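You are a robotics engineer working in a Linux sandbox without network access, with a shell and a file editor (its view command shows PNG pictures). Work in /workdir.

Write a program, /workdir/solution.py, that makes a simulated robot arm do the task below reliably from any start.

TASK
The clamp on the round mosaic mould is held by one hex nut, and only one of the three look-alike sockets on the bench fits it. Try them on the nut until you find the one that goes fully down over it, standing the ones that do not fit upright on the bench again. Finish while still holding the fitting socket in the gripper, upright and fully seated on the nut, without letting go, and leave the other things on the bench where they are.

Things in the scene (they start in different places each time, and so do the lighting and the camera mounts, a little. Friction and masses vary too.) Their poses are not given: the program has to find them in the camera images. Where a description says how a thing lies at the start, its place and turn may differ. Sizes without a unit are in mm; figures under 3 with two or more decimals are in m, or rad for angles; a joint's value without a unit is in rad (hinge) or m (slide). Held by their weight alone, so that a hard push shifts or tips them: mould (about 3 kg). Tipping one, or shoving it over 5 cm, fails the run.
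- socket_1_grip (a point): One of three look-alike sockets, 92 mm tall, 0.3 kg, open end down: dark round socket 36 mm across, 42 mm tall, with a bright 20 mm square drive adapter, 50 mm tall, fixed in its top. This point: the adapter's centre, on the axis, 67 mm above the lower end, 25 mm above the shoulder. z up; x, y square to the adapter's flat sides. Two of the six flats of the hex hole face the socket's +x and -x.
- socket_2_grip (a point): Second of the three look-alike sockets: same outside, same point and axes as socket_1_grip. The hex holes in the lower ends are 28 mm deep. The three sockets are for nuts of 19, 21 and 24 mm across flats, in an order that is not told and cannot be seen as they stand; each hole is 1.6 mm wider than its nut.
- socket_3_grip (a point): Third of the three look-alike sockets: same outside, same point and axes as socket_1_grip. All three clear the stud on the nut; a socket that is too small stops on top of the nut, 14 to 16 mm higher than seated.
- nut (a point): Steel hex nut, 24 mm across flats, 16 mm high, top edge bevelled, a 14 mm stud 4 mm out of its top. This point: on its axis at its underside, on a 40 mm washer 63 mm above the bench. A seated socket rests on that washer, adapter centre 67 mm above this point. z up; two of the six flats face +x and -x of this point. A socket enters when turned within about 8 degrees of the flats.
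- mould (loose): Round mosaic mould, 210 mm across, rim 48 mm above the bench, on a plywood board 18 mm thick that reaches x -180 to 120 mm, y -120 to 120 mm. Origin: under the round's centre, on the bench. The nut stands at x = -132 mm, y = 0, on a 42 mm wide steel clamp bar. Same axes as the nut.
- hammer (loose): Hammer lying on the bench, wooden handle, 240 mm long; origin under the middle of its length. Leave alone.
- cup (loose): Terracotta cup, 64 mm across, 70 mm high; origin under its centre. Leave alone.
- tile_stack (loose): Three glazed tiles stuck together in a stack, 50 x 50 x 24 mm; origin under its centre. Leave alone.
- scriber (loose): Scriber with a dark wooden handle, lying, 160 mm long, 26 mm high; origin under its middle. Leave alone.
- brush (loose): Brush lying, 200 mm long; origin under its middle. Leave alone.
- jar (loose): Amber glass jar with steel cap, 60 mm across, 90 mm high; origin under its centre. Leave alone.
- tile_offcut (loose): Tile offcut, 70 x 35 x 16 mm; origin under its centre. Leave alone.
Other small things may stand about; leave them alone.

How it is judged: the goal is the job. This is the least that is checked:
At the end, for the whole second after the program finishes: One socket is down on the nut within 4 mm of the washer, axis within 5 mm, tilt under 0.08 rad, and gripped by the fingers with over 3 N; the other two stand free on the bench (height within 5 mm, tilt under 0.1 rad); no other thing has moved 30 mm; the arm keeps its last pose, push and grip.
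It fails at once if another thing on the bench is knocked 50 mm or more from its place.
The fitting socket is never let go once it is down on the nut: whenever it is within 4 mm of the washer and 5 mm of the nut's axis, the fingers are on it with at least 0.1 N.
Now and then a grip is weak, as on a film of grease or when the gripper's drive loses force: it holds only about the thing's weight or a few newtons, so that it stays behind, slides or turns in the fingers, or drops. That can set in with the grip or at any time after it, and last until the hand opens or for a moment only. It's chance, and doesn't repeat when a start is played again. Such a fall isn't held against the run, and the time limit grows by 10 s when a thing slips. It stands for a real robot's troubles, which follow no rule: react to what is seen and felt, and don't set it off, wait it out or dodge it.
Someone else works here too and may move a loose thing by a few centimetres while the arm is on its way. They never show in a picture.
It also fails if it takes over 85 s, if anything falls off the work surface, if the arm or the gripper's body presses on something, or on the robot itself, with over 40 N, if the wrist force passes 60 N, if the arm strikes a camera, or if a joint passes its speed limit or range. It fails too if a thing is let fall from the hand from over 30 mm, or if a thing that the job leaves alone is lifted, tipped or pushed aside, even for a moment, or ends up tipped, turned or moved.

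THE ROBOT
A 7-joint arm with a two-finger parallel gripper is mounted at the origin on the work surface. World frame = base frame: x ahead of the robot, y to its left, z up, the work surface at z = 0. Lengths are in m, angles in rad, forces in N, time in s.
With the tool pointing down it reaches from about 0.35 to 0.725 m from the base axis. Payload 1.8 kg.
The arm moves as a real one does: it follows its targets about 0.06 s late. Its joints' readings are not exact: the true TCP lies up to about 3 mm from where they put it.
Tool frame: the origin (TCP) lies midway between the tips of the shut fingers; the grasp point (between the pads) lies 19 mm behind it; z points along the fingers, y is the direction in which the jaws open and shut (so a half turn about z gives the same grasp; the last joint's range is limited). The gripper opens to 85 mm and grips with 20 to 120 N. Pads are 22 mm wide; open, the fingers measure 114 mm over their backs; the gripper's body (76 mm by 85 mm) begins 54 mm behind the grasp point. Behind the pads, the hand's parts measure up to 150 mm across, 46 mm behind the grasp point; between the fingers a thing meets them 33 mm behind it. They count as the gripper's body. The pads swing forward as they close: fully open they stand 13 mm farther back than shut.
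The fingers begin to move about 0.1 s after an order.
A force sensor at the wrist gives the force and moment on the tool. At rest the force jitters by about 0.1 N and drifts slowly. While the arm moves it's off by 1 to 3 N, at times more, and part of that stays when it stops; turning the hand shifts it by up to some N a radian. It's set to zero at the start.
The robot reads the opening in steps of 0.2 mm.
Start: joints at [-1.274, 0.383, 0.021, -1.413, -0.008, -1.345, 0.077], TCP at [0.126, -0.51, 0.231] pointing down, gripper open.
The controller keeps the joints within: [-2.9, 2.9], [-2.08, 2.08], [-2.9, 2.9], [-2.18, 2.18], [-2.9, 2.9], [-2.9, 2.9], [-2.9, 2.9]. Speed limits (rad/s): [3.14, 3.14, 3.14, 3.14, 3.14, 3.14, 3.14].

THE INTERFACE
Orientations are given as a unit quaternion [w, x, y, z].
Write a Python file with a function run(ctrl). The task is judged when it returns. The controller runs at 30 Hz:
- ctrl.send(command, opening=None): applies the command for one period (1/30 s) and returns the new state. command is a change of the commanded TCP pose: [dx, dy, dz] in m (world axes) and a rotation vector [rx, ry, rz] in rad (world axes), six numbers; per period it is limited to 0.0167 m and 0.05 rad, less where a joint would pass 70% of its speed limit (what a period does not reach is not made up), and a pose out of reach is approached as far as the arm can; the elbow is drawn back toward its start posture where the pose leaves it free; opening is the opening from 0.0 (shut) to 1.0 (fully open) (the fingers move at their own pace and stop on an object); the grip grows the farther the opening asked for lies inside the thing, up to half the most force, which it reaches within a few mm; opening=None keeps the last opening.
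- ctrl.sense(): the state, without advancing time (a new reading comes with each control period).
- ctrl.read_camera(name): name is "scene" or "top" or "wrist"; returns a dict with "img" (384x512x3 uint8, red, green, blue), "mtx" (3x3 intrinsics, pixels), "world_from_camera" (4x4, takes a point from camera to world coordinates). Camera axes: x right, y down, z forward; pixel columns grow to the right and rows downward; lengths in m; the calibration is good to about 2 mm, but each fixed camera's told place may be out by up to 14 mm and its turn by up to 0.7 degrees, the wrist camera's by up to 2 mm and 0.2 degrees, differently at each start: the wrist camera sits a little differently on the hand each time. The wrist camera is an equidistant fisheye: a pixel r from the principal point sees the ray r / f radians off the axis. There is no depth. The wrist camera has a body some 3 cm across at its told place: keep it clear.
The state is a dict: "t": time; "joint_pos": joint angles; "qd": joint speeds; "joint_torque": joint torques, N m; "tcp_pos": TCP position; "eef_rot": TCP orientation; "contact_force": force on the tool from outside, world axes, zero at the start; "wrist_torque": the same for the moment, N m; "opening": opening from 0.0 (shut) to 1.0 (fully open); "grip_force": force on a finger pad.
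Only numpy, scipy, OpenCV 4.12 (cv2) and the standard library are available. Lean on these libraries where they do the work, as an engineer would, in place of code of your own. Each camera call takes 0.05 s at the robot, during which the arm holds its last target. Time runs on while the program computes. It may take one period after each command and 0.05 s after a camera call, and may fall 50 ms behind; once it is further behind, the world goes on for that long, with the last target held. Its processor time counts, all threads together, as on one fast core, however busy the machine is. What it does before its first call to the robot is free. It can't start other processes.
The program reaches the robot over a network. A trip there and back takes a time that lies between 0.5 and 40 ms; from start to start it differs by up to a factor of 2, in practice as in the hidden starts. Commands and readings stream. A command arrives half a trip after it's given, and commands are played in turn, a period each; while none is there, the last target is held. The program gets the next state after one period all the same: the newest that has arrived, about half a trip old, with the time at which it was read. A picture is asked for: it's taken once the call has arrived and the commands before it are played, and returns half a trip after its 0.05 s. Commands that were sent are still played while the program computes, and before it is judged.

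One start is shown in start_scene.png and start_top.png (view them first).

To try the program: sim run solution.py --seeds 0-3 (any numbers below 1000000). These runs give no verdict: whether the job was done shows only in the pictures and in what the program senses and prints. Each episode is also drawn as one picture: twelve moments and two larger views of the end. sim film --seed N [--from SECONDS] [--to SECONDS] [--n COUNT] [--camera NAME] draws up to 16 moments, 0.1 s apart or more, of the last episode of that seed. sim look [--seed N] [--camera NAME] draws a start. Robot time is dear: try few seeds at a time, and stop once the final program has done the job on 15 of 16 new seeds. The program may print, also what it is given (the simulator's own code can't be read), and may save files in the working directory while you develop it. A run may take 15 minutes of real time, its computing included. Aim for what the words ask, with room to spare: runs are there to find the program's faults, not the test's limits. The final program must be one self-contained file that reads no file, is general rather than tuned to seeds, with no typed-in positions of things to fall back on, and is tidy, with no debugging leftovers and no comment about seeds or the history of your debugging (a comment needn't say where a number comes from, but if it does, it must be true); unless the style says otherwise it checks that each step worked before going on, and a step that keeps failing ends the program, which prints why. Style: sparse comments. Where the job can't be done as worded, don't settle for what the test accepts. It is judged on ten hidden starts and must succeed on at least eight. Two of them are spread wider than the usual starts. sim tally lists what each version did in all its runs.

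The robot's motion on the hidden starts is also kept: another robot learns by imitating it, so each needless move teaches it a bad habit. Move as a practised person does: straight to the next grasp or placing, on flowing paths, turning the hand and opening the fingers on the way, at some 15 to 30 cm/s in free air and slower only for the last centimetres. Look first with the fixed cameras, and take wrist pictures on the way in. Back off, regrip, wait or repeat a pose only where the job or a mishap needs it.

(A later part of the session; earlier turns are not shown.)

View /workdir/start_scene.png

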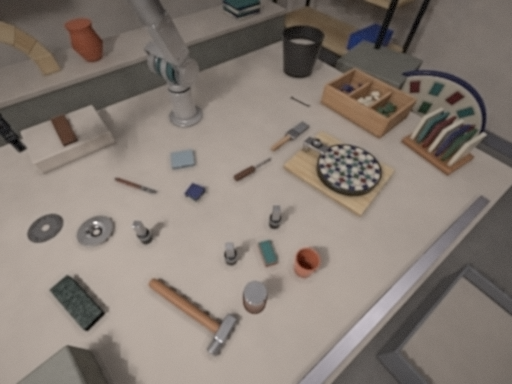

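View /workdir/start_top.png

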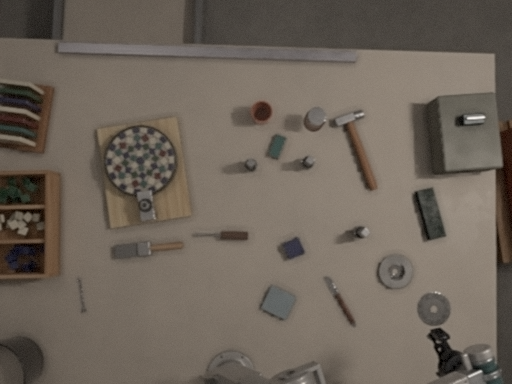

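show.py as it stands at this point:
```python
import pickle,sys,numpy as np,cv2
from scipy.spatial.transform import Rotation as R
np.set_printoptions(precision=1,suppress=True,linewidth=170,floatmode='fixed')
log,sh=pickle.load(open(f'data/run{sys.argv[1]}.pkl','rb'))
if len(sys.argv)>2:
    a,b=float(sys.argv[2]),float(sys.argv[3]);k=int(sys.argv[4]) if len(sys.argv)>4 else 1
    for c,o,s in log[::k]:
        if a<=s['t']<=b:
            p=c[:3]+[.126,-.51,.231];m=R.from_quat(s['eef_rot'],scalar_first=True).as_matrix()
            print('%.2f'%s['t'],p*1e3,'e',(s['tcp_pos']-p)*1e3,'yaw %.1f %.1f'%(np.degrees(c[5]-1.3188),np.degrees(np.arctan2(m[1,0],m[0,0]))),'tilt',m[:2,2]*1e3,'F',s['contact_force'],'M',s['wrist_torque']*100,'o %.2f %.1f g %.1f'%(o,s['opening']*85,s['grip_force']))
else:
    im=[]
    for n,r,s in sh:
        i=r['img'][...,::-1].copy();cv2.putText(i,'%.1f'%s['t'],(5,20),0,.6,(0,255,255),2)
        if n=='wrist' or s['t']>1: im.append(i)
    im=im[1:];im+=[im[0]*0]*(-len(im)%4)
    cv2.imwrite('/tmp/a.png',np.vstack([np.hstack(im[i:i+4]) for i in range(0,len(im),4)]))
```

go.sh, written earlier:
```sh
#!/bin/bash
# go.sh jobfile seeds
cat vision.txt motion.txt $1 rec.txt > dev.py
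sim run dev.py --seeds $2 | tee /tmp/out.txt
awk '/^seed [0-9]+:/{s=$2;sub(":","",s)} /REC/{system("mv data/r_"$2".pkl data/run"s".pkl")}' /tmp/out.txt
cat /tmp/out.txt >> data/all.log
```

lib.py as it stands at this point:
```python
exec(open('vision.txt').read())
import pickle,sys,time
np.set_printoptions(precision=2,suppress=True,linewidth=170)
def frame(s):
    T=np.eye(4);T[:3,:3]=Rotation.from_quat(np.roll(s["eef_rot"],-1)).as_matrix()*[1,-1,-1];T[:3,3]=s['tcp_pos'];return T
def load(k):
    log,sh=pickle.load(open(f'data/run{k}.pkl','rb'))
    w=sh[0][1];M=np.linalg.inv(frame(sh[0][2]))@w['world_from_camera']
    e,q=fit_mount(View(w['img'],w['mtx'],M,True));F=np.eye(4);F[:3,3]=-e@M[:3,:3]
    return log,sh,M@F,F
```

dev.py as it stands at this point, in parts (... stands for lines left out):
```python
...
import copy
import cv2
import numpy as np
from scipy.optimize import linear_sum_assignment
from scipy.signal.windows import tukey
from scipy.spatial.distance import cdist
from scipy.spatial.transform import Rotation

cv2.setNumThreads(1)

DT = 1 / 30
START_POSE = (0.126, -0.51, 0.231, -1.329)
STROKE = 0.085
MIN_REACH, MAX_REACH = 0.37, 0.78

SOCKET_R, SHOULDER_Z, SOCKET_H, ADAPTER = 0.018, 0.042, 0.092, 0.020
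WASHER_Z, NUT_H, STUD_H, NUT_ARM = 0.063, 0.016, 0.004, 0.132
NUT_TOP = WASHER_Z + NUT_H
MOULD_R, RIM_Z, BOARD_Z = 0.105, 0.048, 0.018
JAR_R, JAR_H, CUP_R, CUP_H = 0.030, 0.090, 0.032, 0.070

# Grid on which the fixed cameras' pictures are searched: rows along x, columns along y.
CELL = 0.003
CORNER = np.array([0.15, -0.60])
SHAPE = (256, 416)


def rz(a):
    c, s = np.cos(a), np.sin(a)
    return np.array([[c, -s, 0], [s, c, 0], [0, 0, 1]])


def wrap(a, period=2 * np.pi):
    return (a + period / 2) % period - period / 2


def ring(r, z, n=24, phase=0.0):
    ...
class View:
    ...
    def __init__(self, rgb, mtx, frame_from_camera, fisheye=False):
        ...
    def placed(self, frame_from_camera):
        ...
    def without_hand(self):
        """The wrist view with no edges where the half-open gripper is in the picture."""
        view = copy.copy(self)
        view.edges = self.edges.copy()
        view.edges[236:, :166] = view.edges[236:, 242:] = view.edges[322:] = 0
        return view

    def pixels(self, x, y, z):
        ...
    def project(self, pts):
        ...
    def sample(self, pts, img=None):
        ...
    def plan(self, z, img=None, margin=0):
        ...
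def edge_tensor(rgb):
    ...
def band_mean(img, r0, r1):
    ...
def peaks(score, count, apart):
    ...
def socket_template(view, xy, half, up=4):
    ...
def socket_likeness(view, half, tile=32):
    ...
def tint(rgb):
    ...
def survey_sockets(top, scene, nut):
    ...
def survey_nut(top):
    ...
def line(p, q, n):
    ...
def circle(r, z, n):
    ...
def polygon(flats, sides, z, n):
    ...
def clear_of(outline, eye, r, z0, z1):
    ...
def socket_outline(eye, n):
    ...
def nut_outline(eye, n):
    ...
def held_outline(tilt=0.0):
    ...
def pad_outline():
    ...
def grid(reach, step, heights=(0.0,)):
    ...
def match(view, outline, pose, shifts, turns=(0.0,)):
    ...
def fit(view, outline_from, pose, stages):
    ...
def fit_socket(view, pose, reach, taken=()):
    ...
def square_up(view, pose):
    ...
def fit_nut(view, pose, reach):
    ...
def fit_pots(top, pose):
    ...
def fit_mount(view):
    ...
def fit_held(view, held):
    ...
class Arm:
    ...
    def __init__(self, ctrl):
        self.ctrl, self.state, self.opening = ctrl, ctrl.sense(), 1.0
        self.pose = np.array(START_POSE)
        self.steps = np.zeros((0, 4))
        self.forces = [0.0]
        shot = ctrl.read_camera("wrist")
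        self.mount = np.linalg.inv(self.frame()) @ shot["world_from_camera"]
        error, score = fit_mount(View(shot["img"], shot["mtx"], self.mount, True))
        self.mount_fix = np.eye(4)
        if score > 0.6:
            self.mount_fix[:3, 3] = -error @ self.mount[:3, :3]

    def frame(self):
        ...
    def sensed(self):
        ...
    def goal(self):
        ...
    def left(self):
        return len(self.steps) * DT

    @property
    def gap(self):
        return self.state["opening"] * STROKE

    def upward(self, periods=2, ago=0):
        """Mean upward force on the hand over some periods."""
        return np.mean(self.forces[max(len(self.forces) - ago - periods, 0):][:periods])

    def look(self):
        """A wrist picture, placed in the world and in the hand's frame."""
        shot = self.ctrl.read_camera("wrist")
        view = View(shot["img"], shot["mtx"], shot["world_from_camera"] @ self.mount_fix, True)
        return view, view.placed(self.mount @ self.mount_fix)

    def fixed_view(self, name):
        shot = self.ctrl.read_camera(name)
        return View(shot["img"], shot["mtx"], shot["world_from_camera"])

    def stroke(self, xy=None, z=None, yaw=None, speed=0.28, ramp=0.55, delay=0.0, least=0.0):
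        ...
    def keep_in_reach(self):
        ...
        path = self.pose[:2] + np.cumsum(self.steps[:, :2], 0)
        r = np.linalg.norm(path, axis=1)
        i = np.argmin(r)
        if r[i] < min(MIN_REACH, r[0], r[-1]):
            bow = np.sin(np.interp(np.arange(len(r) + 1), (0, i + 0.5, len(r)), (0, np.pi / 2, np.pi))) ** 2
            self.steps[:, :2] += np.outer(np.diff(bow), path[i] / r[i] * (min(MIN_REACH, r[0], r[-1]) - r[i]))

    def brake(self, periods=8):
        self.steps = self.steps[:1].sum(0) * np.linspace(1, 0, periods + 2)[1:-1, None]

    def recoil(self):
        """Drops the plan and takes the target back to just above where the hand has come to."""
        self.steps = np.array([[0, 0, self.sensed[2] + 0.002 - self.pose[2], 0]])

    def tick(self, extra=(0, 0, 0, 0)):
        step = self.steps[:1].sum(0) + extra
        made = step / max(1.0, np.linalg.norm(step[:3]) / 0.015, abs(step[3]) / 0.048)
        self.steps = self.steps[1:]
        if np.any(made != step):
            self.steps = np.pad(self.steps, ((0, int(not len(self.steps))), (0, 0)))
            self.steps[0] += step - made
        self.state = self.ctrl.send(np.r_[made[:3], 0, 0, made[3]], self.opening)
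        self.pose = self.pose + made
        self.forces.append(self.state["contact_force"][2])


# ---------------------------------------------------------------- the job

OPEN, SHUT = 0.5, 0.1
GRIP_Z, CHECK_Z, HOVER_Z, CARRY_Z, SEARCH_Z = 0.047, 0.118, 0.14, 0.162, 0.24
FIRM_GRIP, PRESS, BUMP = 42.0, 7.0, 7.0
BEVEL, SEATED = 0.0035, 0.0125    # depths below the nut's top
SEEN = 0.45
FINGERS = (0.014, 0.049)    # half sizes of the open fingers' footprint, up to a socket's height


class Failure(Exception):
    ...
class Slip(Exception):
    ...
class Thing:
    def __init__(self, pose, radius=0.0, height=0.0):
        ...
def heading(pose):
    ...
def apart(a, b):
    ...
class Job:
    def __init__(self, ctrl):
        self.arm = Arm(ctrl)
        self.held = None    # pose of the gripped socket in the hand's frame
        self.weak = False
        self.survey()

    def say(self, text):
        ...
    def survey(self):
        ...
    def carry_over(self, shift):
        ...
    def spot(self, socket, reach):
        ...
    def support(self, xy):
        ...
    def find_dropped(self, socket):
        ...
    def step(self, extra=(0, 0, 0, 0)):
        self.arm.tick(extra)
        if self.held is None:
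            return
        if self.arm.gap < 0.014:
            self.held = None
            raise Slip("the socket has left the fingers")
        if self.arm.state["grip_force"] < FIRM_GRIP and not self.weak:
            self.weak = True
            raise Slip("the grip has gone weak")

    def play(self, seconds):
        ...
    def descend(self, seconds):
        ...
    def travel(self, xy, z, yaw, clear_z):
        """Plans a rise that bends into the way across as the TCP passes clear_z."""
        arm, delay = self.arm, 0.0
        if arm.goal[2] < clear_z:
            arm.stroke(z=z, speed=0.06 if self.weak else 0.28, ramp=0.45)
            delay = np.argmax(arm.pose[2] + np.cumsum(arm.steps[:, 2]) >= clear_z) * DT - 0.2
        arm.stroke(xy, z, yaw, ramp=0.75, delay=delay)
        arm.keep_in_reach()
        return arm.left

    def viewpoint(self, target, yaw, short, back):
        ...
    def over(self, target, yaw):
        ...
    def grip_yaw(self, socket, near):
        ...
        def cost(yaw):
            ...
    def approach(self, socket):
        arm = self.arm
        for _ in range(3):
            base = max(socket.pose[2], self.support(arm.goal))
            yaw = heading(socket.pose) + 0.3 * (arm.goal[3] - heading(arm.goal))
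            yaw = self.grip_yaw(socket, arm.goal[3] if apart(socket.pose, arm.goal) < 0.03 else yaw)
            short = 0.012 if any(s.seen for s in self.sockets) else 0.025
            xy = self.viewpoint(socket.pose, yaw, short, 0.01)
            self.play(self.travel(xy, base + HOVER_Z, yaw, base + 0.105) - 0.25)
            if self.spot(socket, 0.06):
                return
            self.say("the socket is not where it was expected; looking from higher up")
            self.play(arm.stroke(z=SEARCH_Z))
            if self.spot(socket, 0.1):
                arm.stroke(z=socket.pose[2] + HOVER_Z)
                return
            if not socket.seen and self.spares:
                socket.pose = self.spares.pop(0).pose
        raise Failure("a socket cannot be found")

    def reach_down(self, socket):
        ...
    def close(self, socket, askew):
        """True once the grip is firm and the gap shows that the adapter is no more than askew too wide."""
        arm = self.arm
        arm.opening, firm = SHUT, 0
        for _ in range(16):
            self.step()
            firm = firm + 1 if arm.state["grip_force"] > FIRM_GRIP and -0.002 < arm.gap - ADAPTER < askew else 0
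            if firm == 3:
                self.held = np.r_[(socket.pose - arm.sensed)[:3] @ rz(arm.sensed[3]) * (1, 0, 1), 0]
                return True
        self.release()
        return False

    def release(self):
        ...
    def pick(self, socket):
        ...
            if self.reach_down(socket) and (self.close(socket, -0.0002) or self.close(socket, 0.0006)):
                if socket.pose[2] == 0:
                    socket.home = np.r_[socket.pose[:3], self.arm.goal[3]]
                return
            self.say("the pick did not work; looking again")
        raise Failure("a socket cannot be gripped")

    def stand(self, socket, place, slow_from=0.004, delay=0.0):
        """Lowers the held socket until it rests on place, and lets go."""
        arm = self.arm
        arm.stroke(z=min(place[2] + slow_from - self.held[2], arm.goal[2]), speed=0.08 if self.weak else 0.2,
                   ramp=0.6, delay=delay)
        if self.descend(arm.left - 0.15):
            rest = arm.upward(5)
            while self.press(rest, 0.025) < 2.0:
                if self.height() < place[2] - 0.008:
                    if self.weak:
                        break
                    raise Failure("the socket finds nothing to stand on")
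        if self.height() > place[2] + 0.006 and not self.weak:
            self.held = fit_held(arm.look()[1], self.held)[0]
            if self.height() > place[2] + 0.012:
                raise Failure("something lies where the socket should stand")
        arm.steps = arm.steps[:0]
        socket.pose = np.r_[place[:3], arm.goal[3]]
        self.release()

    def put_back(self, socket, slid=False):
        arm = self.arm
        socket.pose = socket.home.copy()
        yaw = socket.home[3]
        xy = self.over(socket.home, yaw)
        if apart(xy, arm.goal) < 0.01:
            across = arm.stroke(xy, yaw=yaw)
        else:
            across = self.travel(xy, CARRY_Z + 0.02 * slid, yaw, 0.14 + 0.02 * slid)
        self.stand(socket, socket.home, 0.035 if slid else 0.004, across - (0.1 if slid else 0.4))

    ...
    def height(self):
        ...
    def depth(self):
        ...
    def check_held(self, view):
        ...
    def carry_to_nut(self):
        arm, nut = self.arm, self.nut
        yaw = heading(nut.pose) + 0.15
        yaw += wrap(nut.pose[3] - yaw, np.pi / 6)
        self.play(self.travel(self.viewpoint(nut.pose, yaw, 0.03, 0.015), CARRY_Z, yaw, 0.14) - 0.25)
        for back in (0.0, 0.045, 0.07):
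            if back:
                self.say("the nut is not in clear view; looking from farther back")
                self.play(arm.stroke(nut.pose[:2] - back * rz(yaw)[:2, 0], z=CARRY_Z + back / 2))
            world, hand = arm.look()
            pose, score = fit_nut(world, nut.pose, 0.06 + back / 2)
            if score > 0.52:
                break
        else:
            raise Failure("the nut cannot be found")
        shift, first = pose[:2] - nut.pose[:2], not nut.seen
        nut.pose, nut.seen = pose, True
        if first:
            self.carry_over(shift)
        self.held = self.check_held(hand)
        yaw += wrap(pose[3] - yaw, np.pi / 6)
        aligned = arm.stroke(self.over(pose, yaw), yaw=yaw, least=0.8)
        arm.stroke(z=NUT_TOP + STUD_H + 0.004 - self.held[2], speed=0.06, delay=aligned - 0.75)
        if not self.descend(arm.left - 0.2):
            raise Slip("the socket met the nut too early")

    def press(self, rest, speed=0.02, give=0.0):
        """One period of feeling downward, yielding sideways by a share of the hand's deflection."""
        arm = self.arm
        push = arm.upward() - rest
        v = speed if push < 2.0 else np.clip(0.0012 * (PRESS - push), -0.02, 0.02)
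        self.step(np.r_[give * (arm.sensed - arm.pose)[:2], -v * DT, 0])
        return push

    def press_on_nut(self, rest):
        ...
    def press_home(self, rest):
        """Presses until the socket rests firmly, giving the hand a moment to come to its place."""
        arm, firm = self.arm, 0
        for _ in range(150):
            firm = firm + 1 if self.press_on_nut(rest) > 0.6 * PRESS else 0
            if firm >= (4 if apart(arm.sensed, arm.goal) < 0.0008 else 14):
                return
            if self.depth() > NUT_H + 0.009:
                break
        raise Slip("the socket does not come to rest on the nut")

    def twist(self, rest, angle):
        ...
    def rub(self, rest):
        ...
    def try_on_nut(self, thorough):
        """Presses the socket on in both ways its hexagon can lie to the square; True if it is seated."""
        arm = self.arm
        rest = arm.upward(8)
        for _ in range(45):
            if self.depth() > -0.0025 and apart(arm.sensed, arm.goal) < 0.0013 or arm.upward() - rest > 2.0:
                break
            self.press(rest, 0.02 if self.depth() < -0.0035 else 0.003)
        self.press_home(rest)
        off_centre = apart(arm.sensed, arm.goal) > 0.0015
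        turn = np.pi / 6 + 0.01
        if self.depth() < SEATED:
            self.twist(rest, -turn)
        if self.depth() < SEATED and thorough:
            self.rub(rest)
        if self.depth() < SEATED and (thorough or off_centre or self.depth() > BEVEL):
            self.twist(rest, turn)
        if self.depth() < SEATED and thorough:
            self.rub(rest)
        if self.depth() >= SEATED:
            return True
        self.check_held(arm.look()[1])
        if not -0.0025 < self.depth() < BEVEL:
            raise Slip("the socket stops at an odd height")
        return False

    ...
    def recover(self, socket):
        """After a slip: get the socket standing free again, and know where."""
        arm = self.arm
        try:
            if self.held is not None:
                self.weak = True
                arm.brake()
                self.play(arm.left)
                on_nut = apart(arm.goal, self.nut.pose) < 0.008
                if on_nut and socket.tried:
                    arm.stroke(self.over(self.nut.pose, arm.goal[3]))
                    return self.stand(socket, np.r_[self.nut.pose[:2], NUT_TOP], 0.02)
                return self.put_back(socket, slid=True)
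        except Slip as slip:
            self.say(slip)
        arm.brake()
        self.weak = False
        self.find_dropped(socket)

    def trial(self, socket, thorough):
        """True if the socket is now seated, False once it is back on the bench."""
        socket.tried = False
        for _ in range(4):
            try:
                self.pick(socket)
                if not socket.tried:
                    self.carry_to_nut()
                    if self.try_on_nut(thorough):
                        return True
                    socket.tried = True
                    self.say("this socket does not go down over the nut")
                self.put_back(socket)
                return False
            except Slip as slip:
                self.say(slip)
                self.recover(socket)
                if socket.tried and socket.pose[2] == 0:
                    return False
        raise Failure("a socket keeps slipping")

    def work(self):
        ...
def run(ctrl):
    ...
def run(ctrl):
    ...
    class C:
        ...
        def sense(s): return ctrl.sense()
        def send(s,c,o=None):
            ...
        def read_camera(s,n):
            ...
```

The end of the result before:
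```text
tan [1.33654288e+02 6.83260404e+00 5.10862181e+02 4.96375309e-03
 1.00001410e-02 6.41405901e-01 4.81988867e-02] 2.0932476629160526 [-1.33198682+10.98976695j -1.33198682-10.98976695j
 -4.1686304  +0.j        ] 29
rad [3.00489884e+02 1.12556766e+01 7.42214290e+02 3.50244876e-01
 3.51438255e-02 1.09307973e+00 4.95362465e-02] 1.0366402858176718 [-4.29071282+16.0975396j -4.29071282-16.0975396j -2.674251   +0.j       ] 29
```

```bash
cd /workdir; echo '{}' > inject.json; cat > exp.txt <<'E'

def run(ctrl):
    arm=Arm(ctrl);arm.opening=.5
    def play(T):
        for _ in range(round(T/DT)): arm.tick()
    def merge(n):
        arm.steps=np.vstack([arm.steps[:n].sum(0),arm.steps[n:]])
    for name,pic,skip,ramp,lead,least in [('base',1,0,.75,.25,.8),('nopic',0,0,.75,.25,.8),('skip',1,1,.75,.25,.8),('skip.9',1,1,.9,.28,1.0),('skip1.1',1,1,1.1,.35,1.1),('noskip1.1',1,0,1.1,.2,1.1)]:
        play(arm.stroke((.52,-.02),.162,0.,ramp=.75));play(.3)
        play(arm.stroke((.503,.30),.162,.8,ramp=ramp)-lead)
        if pic:
            if skip: merge(2);arm.tick()
            t=arm.state['t'];w,h=arm.look();fit_nut(w,np.array([.5,.3,0,0]),.06);fit_held(h,np.array([0,0,-.047,0]))
            if skip: merge(2)
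        T=arm.stroke((.515,.336),least=least);arm.stroke(z=.14,speed=.06,delay=T-.75)
        e=[]
        for i in range(round((T+1)/DT)):
            arm.tick();e.append(((arm.sensed-arm.pose)[:3]@rz(heading(arm.pose)))[1]*1e3)
            if i==0: lost=arm.state['t']-t
        print(name,'%.3f'%lost,np.round(e[:-30:3]).astype(int),np.round(e[-30::3],1))
def heading(p): return np.arctan2(p[1],p[0])
E
./go.sh exp.txt 4
```

```text
seed 4: ran (39.08 s, 0.06 s of it while the program computed)
  peaks (forces smoothed over 0.04 s; joint_speed as a share of its limit): {'wrist_N': 1.67, 'joint_speed': 0.16}
  printed:
    base 0.100 [  5  -3 -11  -5  -1   1  -2  -1] [0.3 1.1 0.8 0.2 0.1 0.3 0.2 0.3 0.4 0.8]
    nopic 5.900 [-1 -2 -2 -2 -2 -2 -2  0] [ 2.2 -0.1 -1.1 -1.7 -2.  -1.2 -0.1  0.7  1.   0.9]
    skip 0.158 [-1 -4 -6 -4  0  3  0  0] [ 1.   1.3  0.2 -0.2 -0.2  0.1  0.2  0.3  0.4  0.4]
    skip.9 0.100 [ 0 -2 -4 -5 -2 -1  0  1  1  1] [ 1.2 -0.1 -0.4 -0.4 -0.2  0.1  0.2  0.3  0.4  0.4]
    skip1.1 0.092 [-1 -2 -3 -4 -3 -2 -1  0  0  0  1] [ 2.1  2.8  0.9 -0.1 -0.7 -1.  -0.9 -0.4  0.1  0.3]
    noskip1.1 0.100 [ 0 -1 -4 -4 -2 -1  1  1  1  0  1] [ 1.1 -0.3 -0.5 -0.4 -0.1  0.2  0.3  0.3  0.4  0.4]
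    REC 136066
seed 4 drawn, picture: /workdir/pics/film_34_4.png
1 run
```

```bash
cd /workdir; python - <<'E'
def edit(f,pairs):
    s=open(f).read()
    for a,b in pairs:
        assert a in s,a
        s=s.replace(a,b)
    open(f,'w').write(s)
edit('vision.txt',[("        view.edges[236:, :166] = view.edges[236:, 242:] = view.edges[322:] = 0\n","        cv2.fillPoly(view.edges, [HAND_IN_PICTURE], (0, 0))\n"),
("SHAPE = (256, 416)\n","""SHAPE = (256, 416)

# Outline of the half-open gripper in the wrist picture, in pixels.
HAND_IN_PICTURE = np.int32([(0, 280), (95, 266), (130, 232), (168, 232), (168, 282), (140, 326), (185, 328),
                            (216, 298), (243, 284), (243, 232), (272, 232), (289, 250), (292, 276), (340, 281),
                            (465, 384), (0, 384)])
""")])
edit('motion.txt',[('''        """A wrist picture, placed in the world and in the hand's frame."""
        shot = self.ctrl.read_camera("wrist")
''','''        """A wrist picture, placed in the world and in the hand's frame.

        The target stands still for about two periods; a double step before and after keeps the arm flowing.
        """
        self.hurry = True
        self.tick()
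        shot = self.ctrl.read_camera("wrist")
        self.hurry = True
'''),
("        self.steps = np.zeros((0, 4))\n","        self.steps, self.hurry = np.zeros((0, 4)), False\n"),
("        step = self.steps[:1].sum(0) + extra\n","        n, self.hurry = 1 + self.hurry, False\n        step = self.steps[:n].sum(0) + extra\n"),
("        self.steps = self.steps[1:]\n","        self.steps = self.steps[n:]\n"),
("    def brake(self, periods=8):\n","    def brake(self, periods=6):\n        self.hurry = False\n"),
("    def upward(",'''    @property
    def firm(self):
        return self.state["grip_force"] > FIRM_GRIP

    def upward(''')])
edit('vision.txt',[("STROKE = 0.085\n","STROKE, FIRM_GRIP = 0.085, 42.0\n")])
edit('job.txt',[("FIRM_GRIP, PRESS, BUMP = 42.0, 7.0, 7.0","PRESS, HARD_PRESS, BUMP = 7.0, 13.0, 7.0"),("0.047, 0.118,","0.047, 0.126,"),
("        self.weak = False\n        self.survey()","        self.weak = False\n        self.at_nut = False\n        self.survey()"),
('''        if self.arm.state["grip_force"] < FIRM_GRIP and not self.weak:
            self.weak = True
''','''        # On the nut a weak grip presses on: lifting could leave the fitting socket behind.
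        if not (self.arm.firm or self.weak or self.at_nut):
'''),
('arm.state["grip_force"] > FIRM_GRIP and','arm.firm and'),
("arm.stroke(xy, z, yaw, ramp=0.75, delay=delay)","arm.stroke(xy, z, yaw, ramp=0.85, delay=delay)"),
("self.viewpoint(socket.pose, yaw, short, 0.01)","self.viewpoint(socket.pose, yaw, short, 0.015)"),
("base + 0.105) - 0.25)","base + 0.105) - 0.3)"),("yaw, 0.14) - 0.25)","yaw, 0.14) - 0.3)"),
("speed=0.08 if self.weak else 0.2","speed=0.12 if self.weak else 0.2"),("speed=0.06 if self.weak else 0.28","speed=0.1 if self.weak else 0.28"),
('''        if apart(xy, arm.goal) < 0.01:
            across = arm.stroke(xy, yaw=yaw)
        else:
            across = self.travel(xy, CARRY_Z + 0.02 * slid, yaw, 0.14 + 0.02 * slid)
        self.stand(socket, socket.home, 0.035 if slid else 0.004, across - (0.1 if slid else 0.4))
''','''        lower = 0.02 if self.weak else 0.0    # how much lower than known the socket may hang
        if apart(xy, arm.goal) < 0.01:
            arm.stroke(xy, yaw=yaw)
            delay = 0.0
        else:
            delay = self.travel(xy, CARRY_Z + lower, yaw, 0.14 + lower) - 0.45
        self.stand(socket, socket.home, 0.004 + lower, delay)
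'''),("def put_back(self, socket, slid=False):","def put_back(self, socket):"),
("def stand(self, socket, place, slow_from=0.004, delay=0.0):","def stand(self, socket, place, slow_from, delay=0.0):"),
("yaw=yaw, least=0.8)","yaw=yaw, least=0.95)"),
('''        if not self.descend(arm.left - 0.2):
''','''        self.at_nut = True
        if not self.descend(arm.left - 0.2) and arm.firm:
'''),
("    def press(self, rest, speed=0.02, give=0.0):",'''    def pressure(self):
        """A weak grip needs more, to slide the fingers down to the socket's shoulder."""
        return PRESS if self.arm.firm else HARD_PRESS

    def press(self, rest, speed=0.02, give=0.0):'''),
("(PRESS - push)","(self.pressure() - push)"),("> 0.6 * PRESS else","> self.pressure() - 3.0 else"),("range(150)","range(180)"),("NUT_H + 0.009","NUT_H + 0.011"),
('''        for _ in range(45):
            if self.depth() > -0.0025 and apart(arm.sensed, arm.goal) < 0.0013 or arm.upward() - rest > 2.0:
                break
            self.press(rest, 0.02 if self.depth() < -0.0035 else 0.003)
''','''        steady = 0
        for _ in range(50):
            steady = steady + 1 if apart(arm.sensed, arm.goal) < 0.0015 else 0
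            waiting = steady < 5 and self.depth() > -0.004
            if self.press(rest, 0.0 if waiting else 0.02) > 2.0 or self.depth() > -0.0015:
                break
'''),
('''        self.check_held(arm.look()[1])
        if not -0.0025 < self.depth() < BEVEL:
            raise Slip("the socket stops at an odd height")
''','''        if arm.firm:
            self.check_held(arm.look()[1])
            if not -0.0025 < self.depth() < BEVEL:
                raise Slip("the socket stops at an odd height")
        self.at_nut = False
'''),
('''                self.weak = True
                arm.brake()
                self.play(arm.left)
                on_nut = apart(arm.goal, self.nut.pose) < 0.008
                if on_nut and socket.tried:
''','''                self.weak = True
                arm.brake()
                if socket.tried and apart(arm.goal, self.nut.pose) < 0.008:
'''),("self.put_back(socket, slid=True)","self.put_back(socket)"),
('''know where."""
        arm = self.arm
''','''know where."""
        arm, self.at_nut = self.arm, False
'''),
])
E
echo '{"grip":1,"at":3.7,"weak":30,"open":0}' > inject.json; ./go.sh job.txt 7 | grep -v "run$"
echo '{"grip":1,"at":0.55,"weak":0.1,"open":0.5}' > inject.json; ./go.sh job.txt 4 | grep -v "run$"
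echo '{"grip":1,"at":1.6,"weak":30,"open":0}' > inject.json; ./go.sh job.txt 11 | grep -v "run$"
```

```text
seed 7: ran (14.85 s, 0.17 s of it while the program computed)
  peaks (forces smoothed over 0.04 s; joint_speed as a share of its limit): {'wrist_N': 16.86, 'joint_speed': 0.23}
  printed:
      9.9 s  this socket does not go down over the nut
      9.9 s  the grip has gone weak
     11.2 s  the socket is not where it was expected; looking from higher up
     12.1 s  the socket is not where it was expected; looking from higher up
     12.8 s  the socket is not where it was expected; looking from higher up
    Stopped: a socket cannot be found
    REC 203737
seed 7 drawn, picture: /workdir/pics/film_35_7.png
seed 4: ran (13.42 s, 0.18 s of it while the program computed)
  peaks (forces smoothed over 0.04 s; joint_speed as a share of its limit): {'wrist_N': 6.52, 'joint_speed': 0.24}
  printed:
      4.9 s  the grip has gone weak
     12.0 s  seated 16.1 mm down over the nut, gripped with 62 N
    REC 594876
seed 4 drawn, picture: /workdir/pics/film_36_4.png
seed 11: ran (27.07 s, 0.26 s of it while the program computed)
  peaks (forces smoothed over 0.04 s; joint_speed as a share of its limit): {'wrist_N': 12.9, 'joint_speed': 0.25}
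  printed:
      5.9 s  the grip has gone weak
     13.9 s  the grip has gone weak
     25.6 s  seated 16.1 mm down over the nut, gripped with 62 N
    REC 3882244
seed 11 drawn, picture: /workdir/pics/film_37_11.png
```

```bash
cd /workdir; python show.py 11 13.7 19 4;python show.py 7; python - <<'E'
exec(open('lib.py').read())
log,sh,M,F=load(7)
for n,w,s in sh[6:]:
    if n=='wrist' and s['opening']>.4:
        v=View(w['img'],w['mtx'],w['world_from_camera']@F,True).without_hand()
        p=np.r_[.5247,.2426,.079,0];print(s['t'],s['tcp_pos'],[ (r[0]*[1e3,1e3,1e3,57],round(r[1],2)) for r in (fit_socket(v,p,.004),fit_socket(v,p,.06))])
E
```

View /tmp/a.png

```text
13.79 [405.3 268.4 162.0] e [ -1.2 -10.9   0.7] yaw 27.9 25.5 tilt [-3.6 -0.9] F [ 0.3  2.3 -1.1] M [-0.4 -1.1  0.4] o 0.10 19.3 g 61.1
13.93 [396.8 293.3 162.0] e [-1.5 -6.6  0.8] yaw 32.9 31.2 tilt [-0.5  3.2] F [ 1.3  2.1 -2.2] M [ 5.0  0.3 -1.0] o 0.10 19.7 g 22.9
14.06 [392.8 305.1 162.0] e [-4.2  0.3  0.4] yaw 35.3 34.6 tilt [-4.0  5.1] F [-0.3  2.8 -1.9] M [12.2 11.3 -0.4] o 0.10 19.3 g 65.0
14.19 [393.9 302.0 162.3] e [-4.1  5.8  0.4] yaw 34.7 35.1 tilt [-0.7  2.5] F [ 0.7  2.0 -2.4] M [12.4  6.3 -0.3] o 0.10 19.3 g 65.0
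14.32 [398.1 289.7 163.0] e [-2.0  6.9 -0.4] yaw 32.2 33.2 tilt [ 1.4 -3.2] F [ 1.7  1.1 -2.9] M [-0.8 -5.1  0.1] o 0.10 19.3 g 65.0
14.46 [405.1 269.0 164.0] e [-3.4 12.3 -0.4] yaw 28.0 29.5 tilt [-1.3  1.9] F [ 1.2  2.5 -2.3] M [12.3  3.8  0.6] o 0.10 19.3 g 65.0
14.59 [414.6 240.9 165.5] e [-3.5 13.5 -0.4] yaw 22.3 24.4 tilt [ 0.8 -0.9] F [ 1.8  1.8 -1.8] M [2.4 0.8 0.7] o 0.10 19.3 g 65.1
14.72 [425.9 207.7 167.2] e [-4.1 15.2 -0.3] yaw 15.7 18.1 tilt [ 0.6 -0.6] F [ 0.5  3.0 -2.9] M [3.6 1.6 0.6] o 0.10 19.3 g 65.1
14.86 [437.7 172.9 169.1] e [-3.6 14.7 -0.3] yaw 8.7 11.1 tilt [ 2.3 -1.8] F [ 1.3  3.1 -2.0] M [ 0.3 -2.7  1.3] o 0.10 19.3 g 65.2
14.99 [449.5 138.2 170.9] e [-6.0 13.7 -1.5] yaw 1.7 4.0 tilt [-1.7 -3.0] F [ 1.4  0.5 -2.8] M [0.2 0.5 0.3] o 0.10 19.3 g 65.1
15.12 [461.3 103.4 172.7] e [-7.7 13.0 -0.3] yaw -5.3 -3.0 tilt [-3.9 -4.1] F [ 1.2  0.6 -1.4] M [-1.0 -1.1  0.3] o 0.10 19.3 g 65.2
15.26 [473.1  68.7 174.5] e [-7.9 13.5 -0.1] yaw -12.3 -10.0 tilt [-3.7 -2.9] F [ 0.2  0.9 -2.3] M [ 1.8 -0.6  0.4] o 0.10 19.3 g 65.2
15.39 [484.9  33.9 176.3] e [-8.0 13.8 -0.0] yaw -19.3 -17.1 tilt [-3.9 -2.6] F [ 0.1  1.4 -3.5] M [ 1.5 -0.6 -0.9] o 0.10 19.3 g 65.2
15.53 [496.5   0.0 178.1] e [-7.8 13.2 -0.0] yaw -26.2 -24.1 tilt [-4.1 -2.5] F [ 0.9  1.4 -3.0] M [-0.7 -1.0  1.1] o 0.10 19.3 g 65.2
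15.66 [506.6 -29.7 179.6] e [-7.0  9.9  0.0] yaw -32.1 -30.7 tilt [-3.8 -2.0] F [ 1.9  1.0 -1.2] M [-0.3 -1.1  0.3] o 0.10 19.3 g 65.2
15.79 [514.2 -52.3 180.8] e [-4.9  3.2  0.4] yaw -36.7 -36.1 tilt [ 0.4 -6.8] F [ 1.5 -1.7 -1.4] M [-10.2  -9.5  -0.3] o 0.10 19.3 g 65.2
15.93 [519.1 -66.7 180.7] e [-3.1  3.3  0.8] yaw -39.6 -39.5 tilt [ 0.2 -0.2] F [ 1.1 -0.5 -2.2] M [-0.3 -1.0  1.2] o 0.10 19.3 g 65.2
16.06 [521.5 -73.6 176.7] e [-2.0  0.7  2.8] yaw -41.0 -41.3 tilt [-1.0 -1.3] F [ 1.0 -0.1 -1.7] M [-3.6  0.1  0.2] o 0.10 19.3 g 65.2
16.19 [522.0 -75.3 167.4] e [-0.3 -1.1  6.8] yaw -41.3 -42.0 tilt [-0.0 -1.5] F [ 0.5  0.1 -0.9] M [-3.0 -1.4  1.1] o 0.10 19.3 g 65.2
16.32 [522.0 -75.3 153.8] e [1.6 0.6 7.8] yaw -41.3 -42.0 tilt [4.8 1.7] F [ 1.0 -0.1 -1.6] M [4.4 0.4 1.1] o 0.10 19.3 g 65.2
16.46 [522.0 -75.3 138.4] e [-0.4  2.1  7.2] yaw -41.3 -41.8 tilt [-1.7  1.3] F [-0.4  0.6 -2.1] M [1.1 1.3 0.0] o 0.10 19.3 g 65.2
16.59 [522.0 -75.3 122.9] e [-0.1  2.6  6.8] yaw -41.3 -41.7 tilt [-0.9  0.3] F [ 0.8 -0.3 -2.3] M [ 1.6 -1.0  0.4] o 0.10 19.3 g 65.2
16.73 [522.0 -75.3 107.5] e [-0.2  1.6  6.6] yaw -41.3 -41.8 tilt [-0.8 -0.1] F [-0.2  0.3 -2.0] M [1.5 0.7 2.0] o 0.10 19.3 g 65.2
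16.86 [522.0 -75.3  92.6] e [-0.4  0.3  6.2] yaw -41.3 -41.9 tilt [-0.6 -0.2] F [ 1.0  0.3 -1.4] M [1.8 0.1 1.3] o 0.10 19.3 g 65.2
16.99 [522.0 -75.3  80.8] e [-0.5 -0.2  4.5] yaw -41.3 -42.0 tilt [-0.7  0.2] F [ 1.0 -0.1 -2.9] M [ 0.2  1.3 -0.5] o 0.10 19.3 g 65.2
17.12 [522.0 -75.3  74.0] e [-0.5 -0.4  2.3] yaw -41.3 -42.0 tilt [-0.6  0.1] F [ 0.8 -0.3 -2.8] M [0.8 0.5 0.6] o 0.10 19.3 g 65.2
17.26 [522.0 -75.3  70.1] e [-0.3 -0.2  2.2] yaw -41.3 -41.9 tilt [ 0.0 -0.2] F [ 0.3  0.1 -1.9] M [-0.7  0.2 -0.5] o 0.10 19.3 g 65.2
17.39 [522.0 -75.3  66.6] e [-0.3  0.1  1.7] yaw -41.3 -41.9 tilt [-0.1  0.0] F [ 0.6 -0.2 -2.4] M [ 0.2  0.3 -0.4] o 0.10 19.3 g 65.2
17.52 [522.0 -75.3  63.3] e [-0.3  0.2  1.7] yaw -41.3 -41.9 tilt [ 0.1 -0.2] F [ 1.4 -0.1 -2.3] M [0.5 0.1 0.5] o 0.10 19.3 g 65.2
17.66 [522.0 -75.3  59.9] e [-0.3  0.3  1.7] yaw -41.3 -41.9 tilt [ 0.1 -0.1] F [ 0.6 -0.2 -2.5] M [ 1.4 -1.3  0.1] o 0.10 19.3 g 65.2
17.79 [522.0 -75.3  56.6] e [-0.3  0.2  1.7] yaw -41.3 -41.9 tilt [ 0.0 -0.2] F [ 1.2  0.0 -1.7] M [0.3 0.0 0.1] o 0.10 19.3 g 65.2
17.93 [522.0 -75.3  53.3] e [-0.3  0.2  1.6] yaw -41.3 -41.9 tilt [-0.1 -0.1] F [ 0.3  0.3 -1.7] M [0.5 2.0 0.5] o 0.10 19.3 g 65.2
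18.06 [522.0 -75.3  49.9] e [-0.3  0.3  1.6] yaw -41.3 -41.9 tilt [-0.1 -0.1] F [ 0.4 -0.1 -2.6] M [ 0.7 -0.6 -0.0] o 0.10 19.3 g 65.2
18.19 [522.0 -75.3  48.3] e [0.1 0.2 2.9] yaw -41.3 -41.9 tilt [ 0.5 -3.6] F [-2.9  0.8 11.2] M [16.9 73.5 -1.0] o 0.50 19.3 g 66.8
18.32 [522.0 -75.3  48.3] e [2.3 0.4 0.9] yaw -41.3 -41.9 tilt [ 7.7 -1.6] F [ 2.4 -0.2 -2.1] M [ -1.6 -13.9  -1.1] o 0.50 26.3 g 0.0
18.46 [522.0 -75.3  50.0] e [ 0.4  0.6 -1.2] yaw -41.3 -42.0 tilt [1.6 0.2] F [ 0.4  0.7 -0.4] M [5.1 0.2 1.3] o 0.50 42.4 g 0.0
18.59 [522.0 -75.2  63.4] e [ -2.7   0.6 -11.3] yaw -41.3 -42.0 tilt [-7.0  1.5] F [ 0.3  0.5 -1.5] M [ 2.9 -1.3  0.4] o 0.50 42.6 g 0.0
18.73 [518.8 -72.3  90.3] e [ -2.0  -3.5 -16.1] yaw -41.3 -42.2 tilt [-9.7  0.4] F [ 0.3 -0.4 -0.6] M [0.7 0.0 1.2] o 0.50 42.6 g 0.0
18.86 [511.9 -66.2 124.9] e [  0.9  -6.0 -20.2] yaw -41.3 -42.4 tilt [-4.9  0.7] F [2.6 0.7 0.5] M [ 1.0 -5.9  0.3] o 0.50 42.6 g 0.0
11.2833 [0.51 0.24 0.2 ] [(array([531.7 , 245.35,  79.  , -74.5 ]), 0.27), (array([553.45, 241.35,  79.  , -18.04]), 0.38)]
11.7833 [0.51 0.24 0.24] [(array([525.45, 242.35,  79.  , -11.01]), 0.45), (array([540.95, 240.1 ,  79.  ,  22.3 ]), 0.43)]
12.1167 [0.5  0.24 0.23] [(array([526.7 , 245.85,  79.  , -12.49]), 0.41), (array([542.2 , 239.6 ,  79.  ,  46.52]), 0.42)]
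12.6167 [0.5  0.23 0.24] [(array([521.7 , 239.85,  79.  , -12.06]), 0.42), (array([535.95, 239.35,  79.  ,  50.27]), 0.44)]
12.9167 [0.5  0.24 0.23] [(array([523.2 , 241.6 ,  79.  ,  -9.98]), 0.41), (array([536.7 , 239.6 ,  79.  ,  47.43]), 0.43)]
13.4167 [0.5  0.23 0.24] [(array([523.45, 239.6 ,  79.  , -10.46]), 0.43), (array([536.7 , 238.6 ,  79.  ,  57.58]), 0.42)]
```

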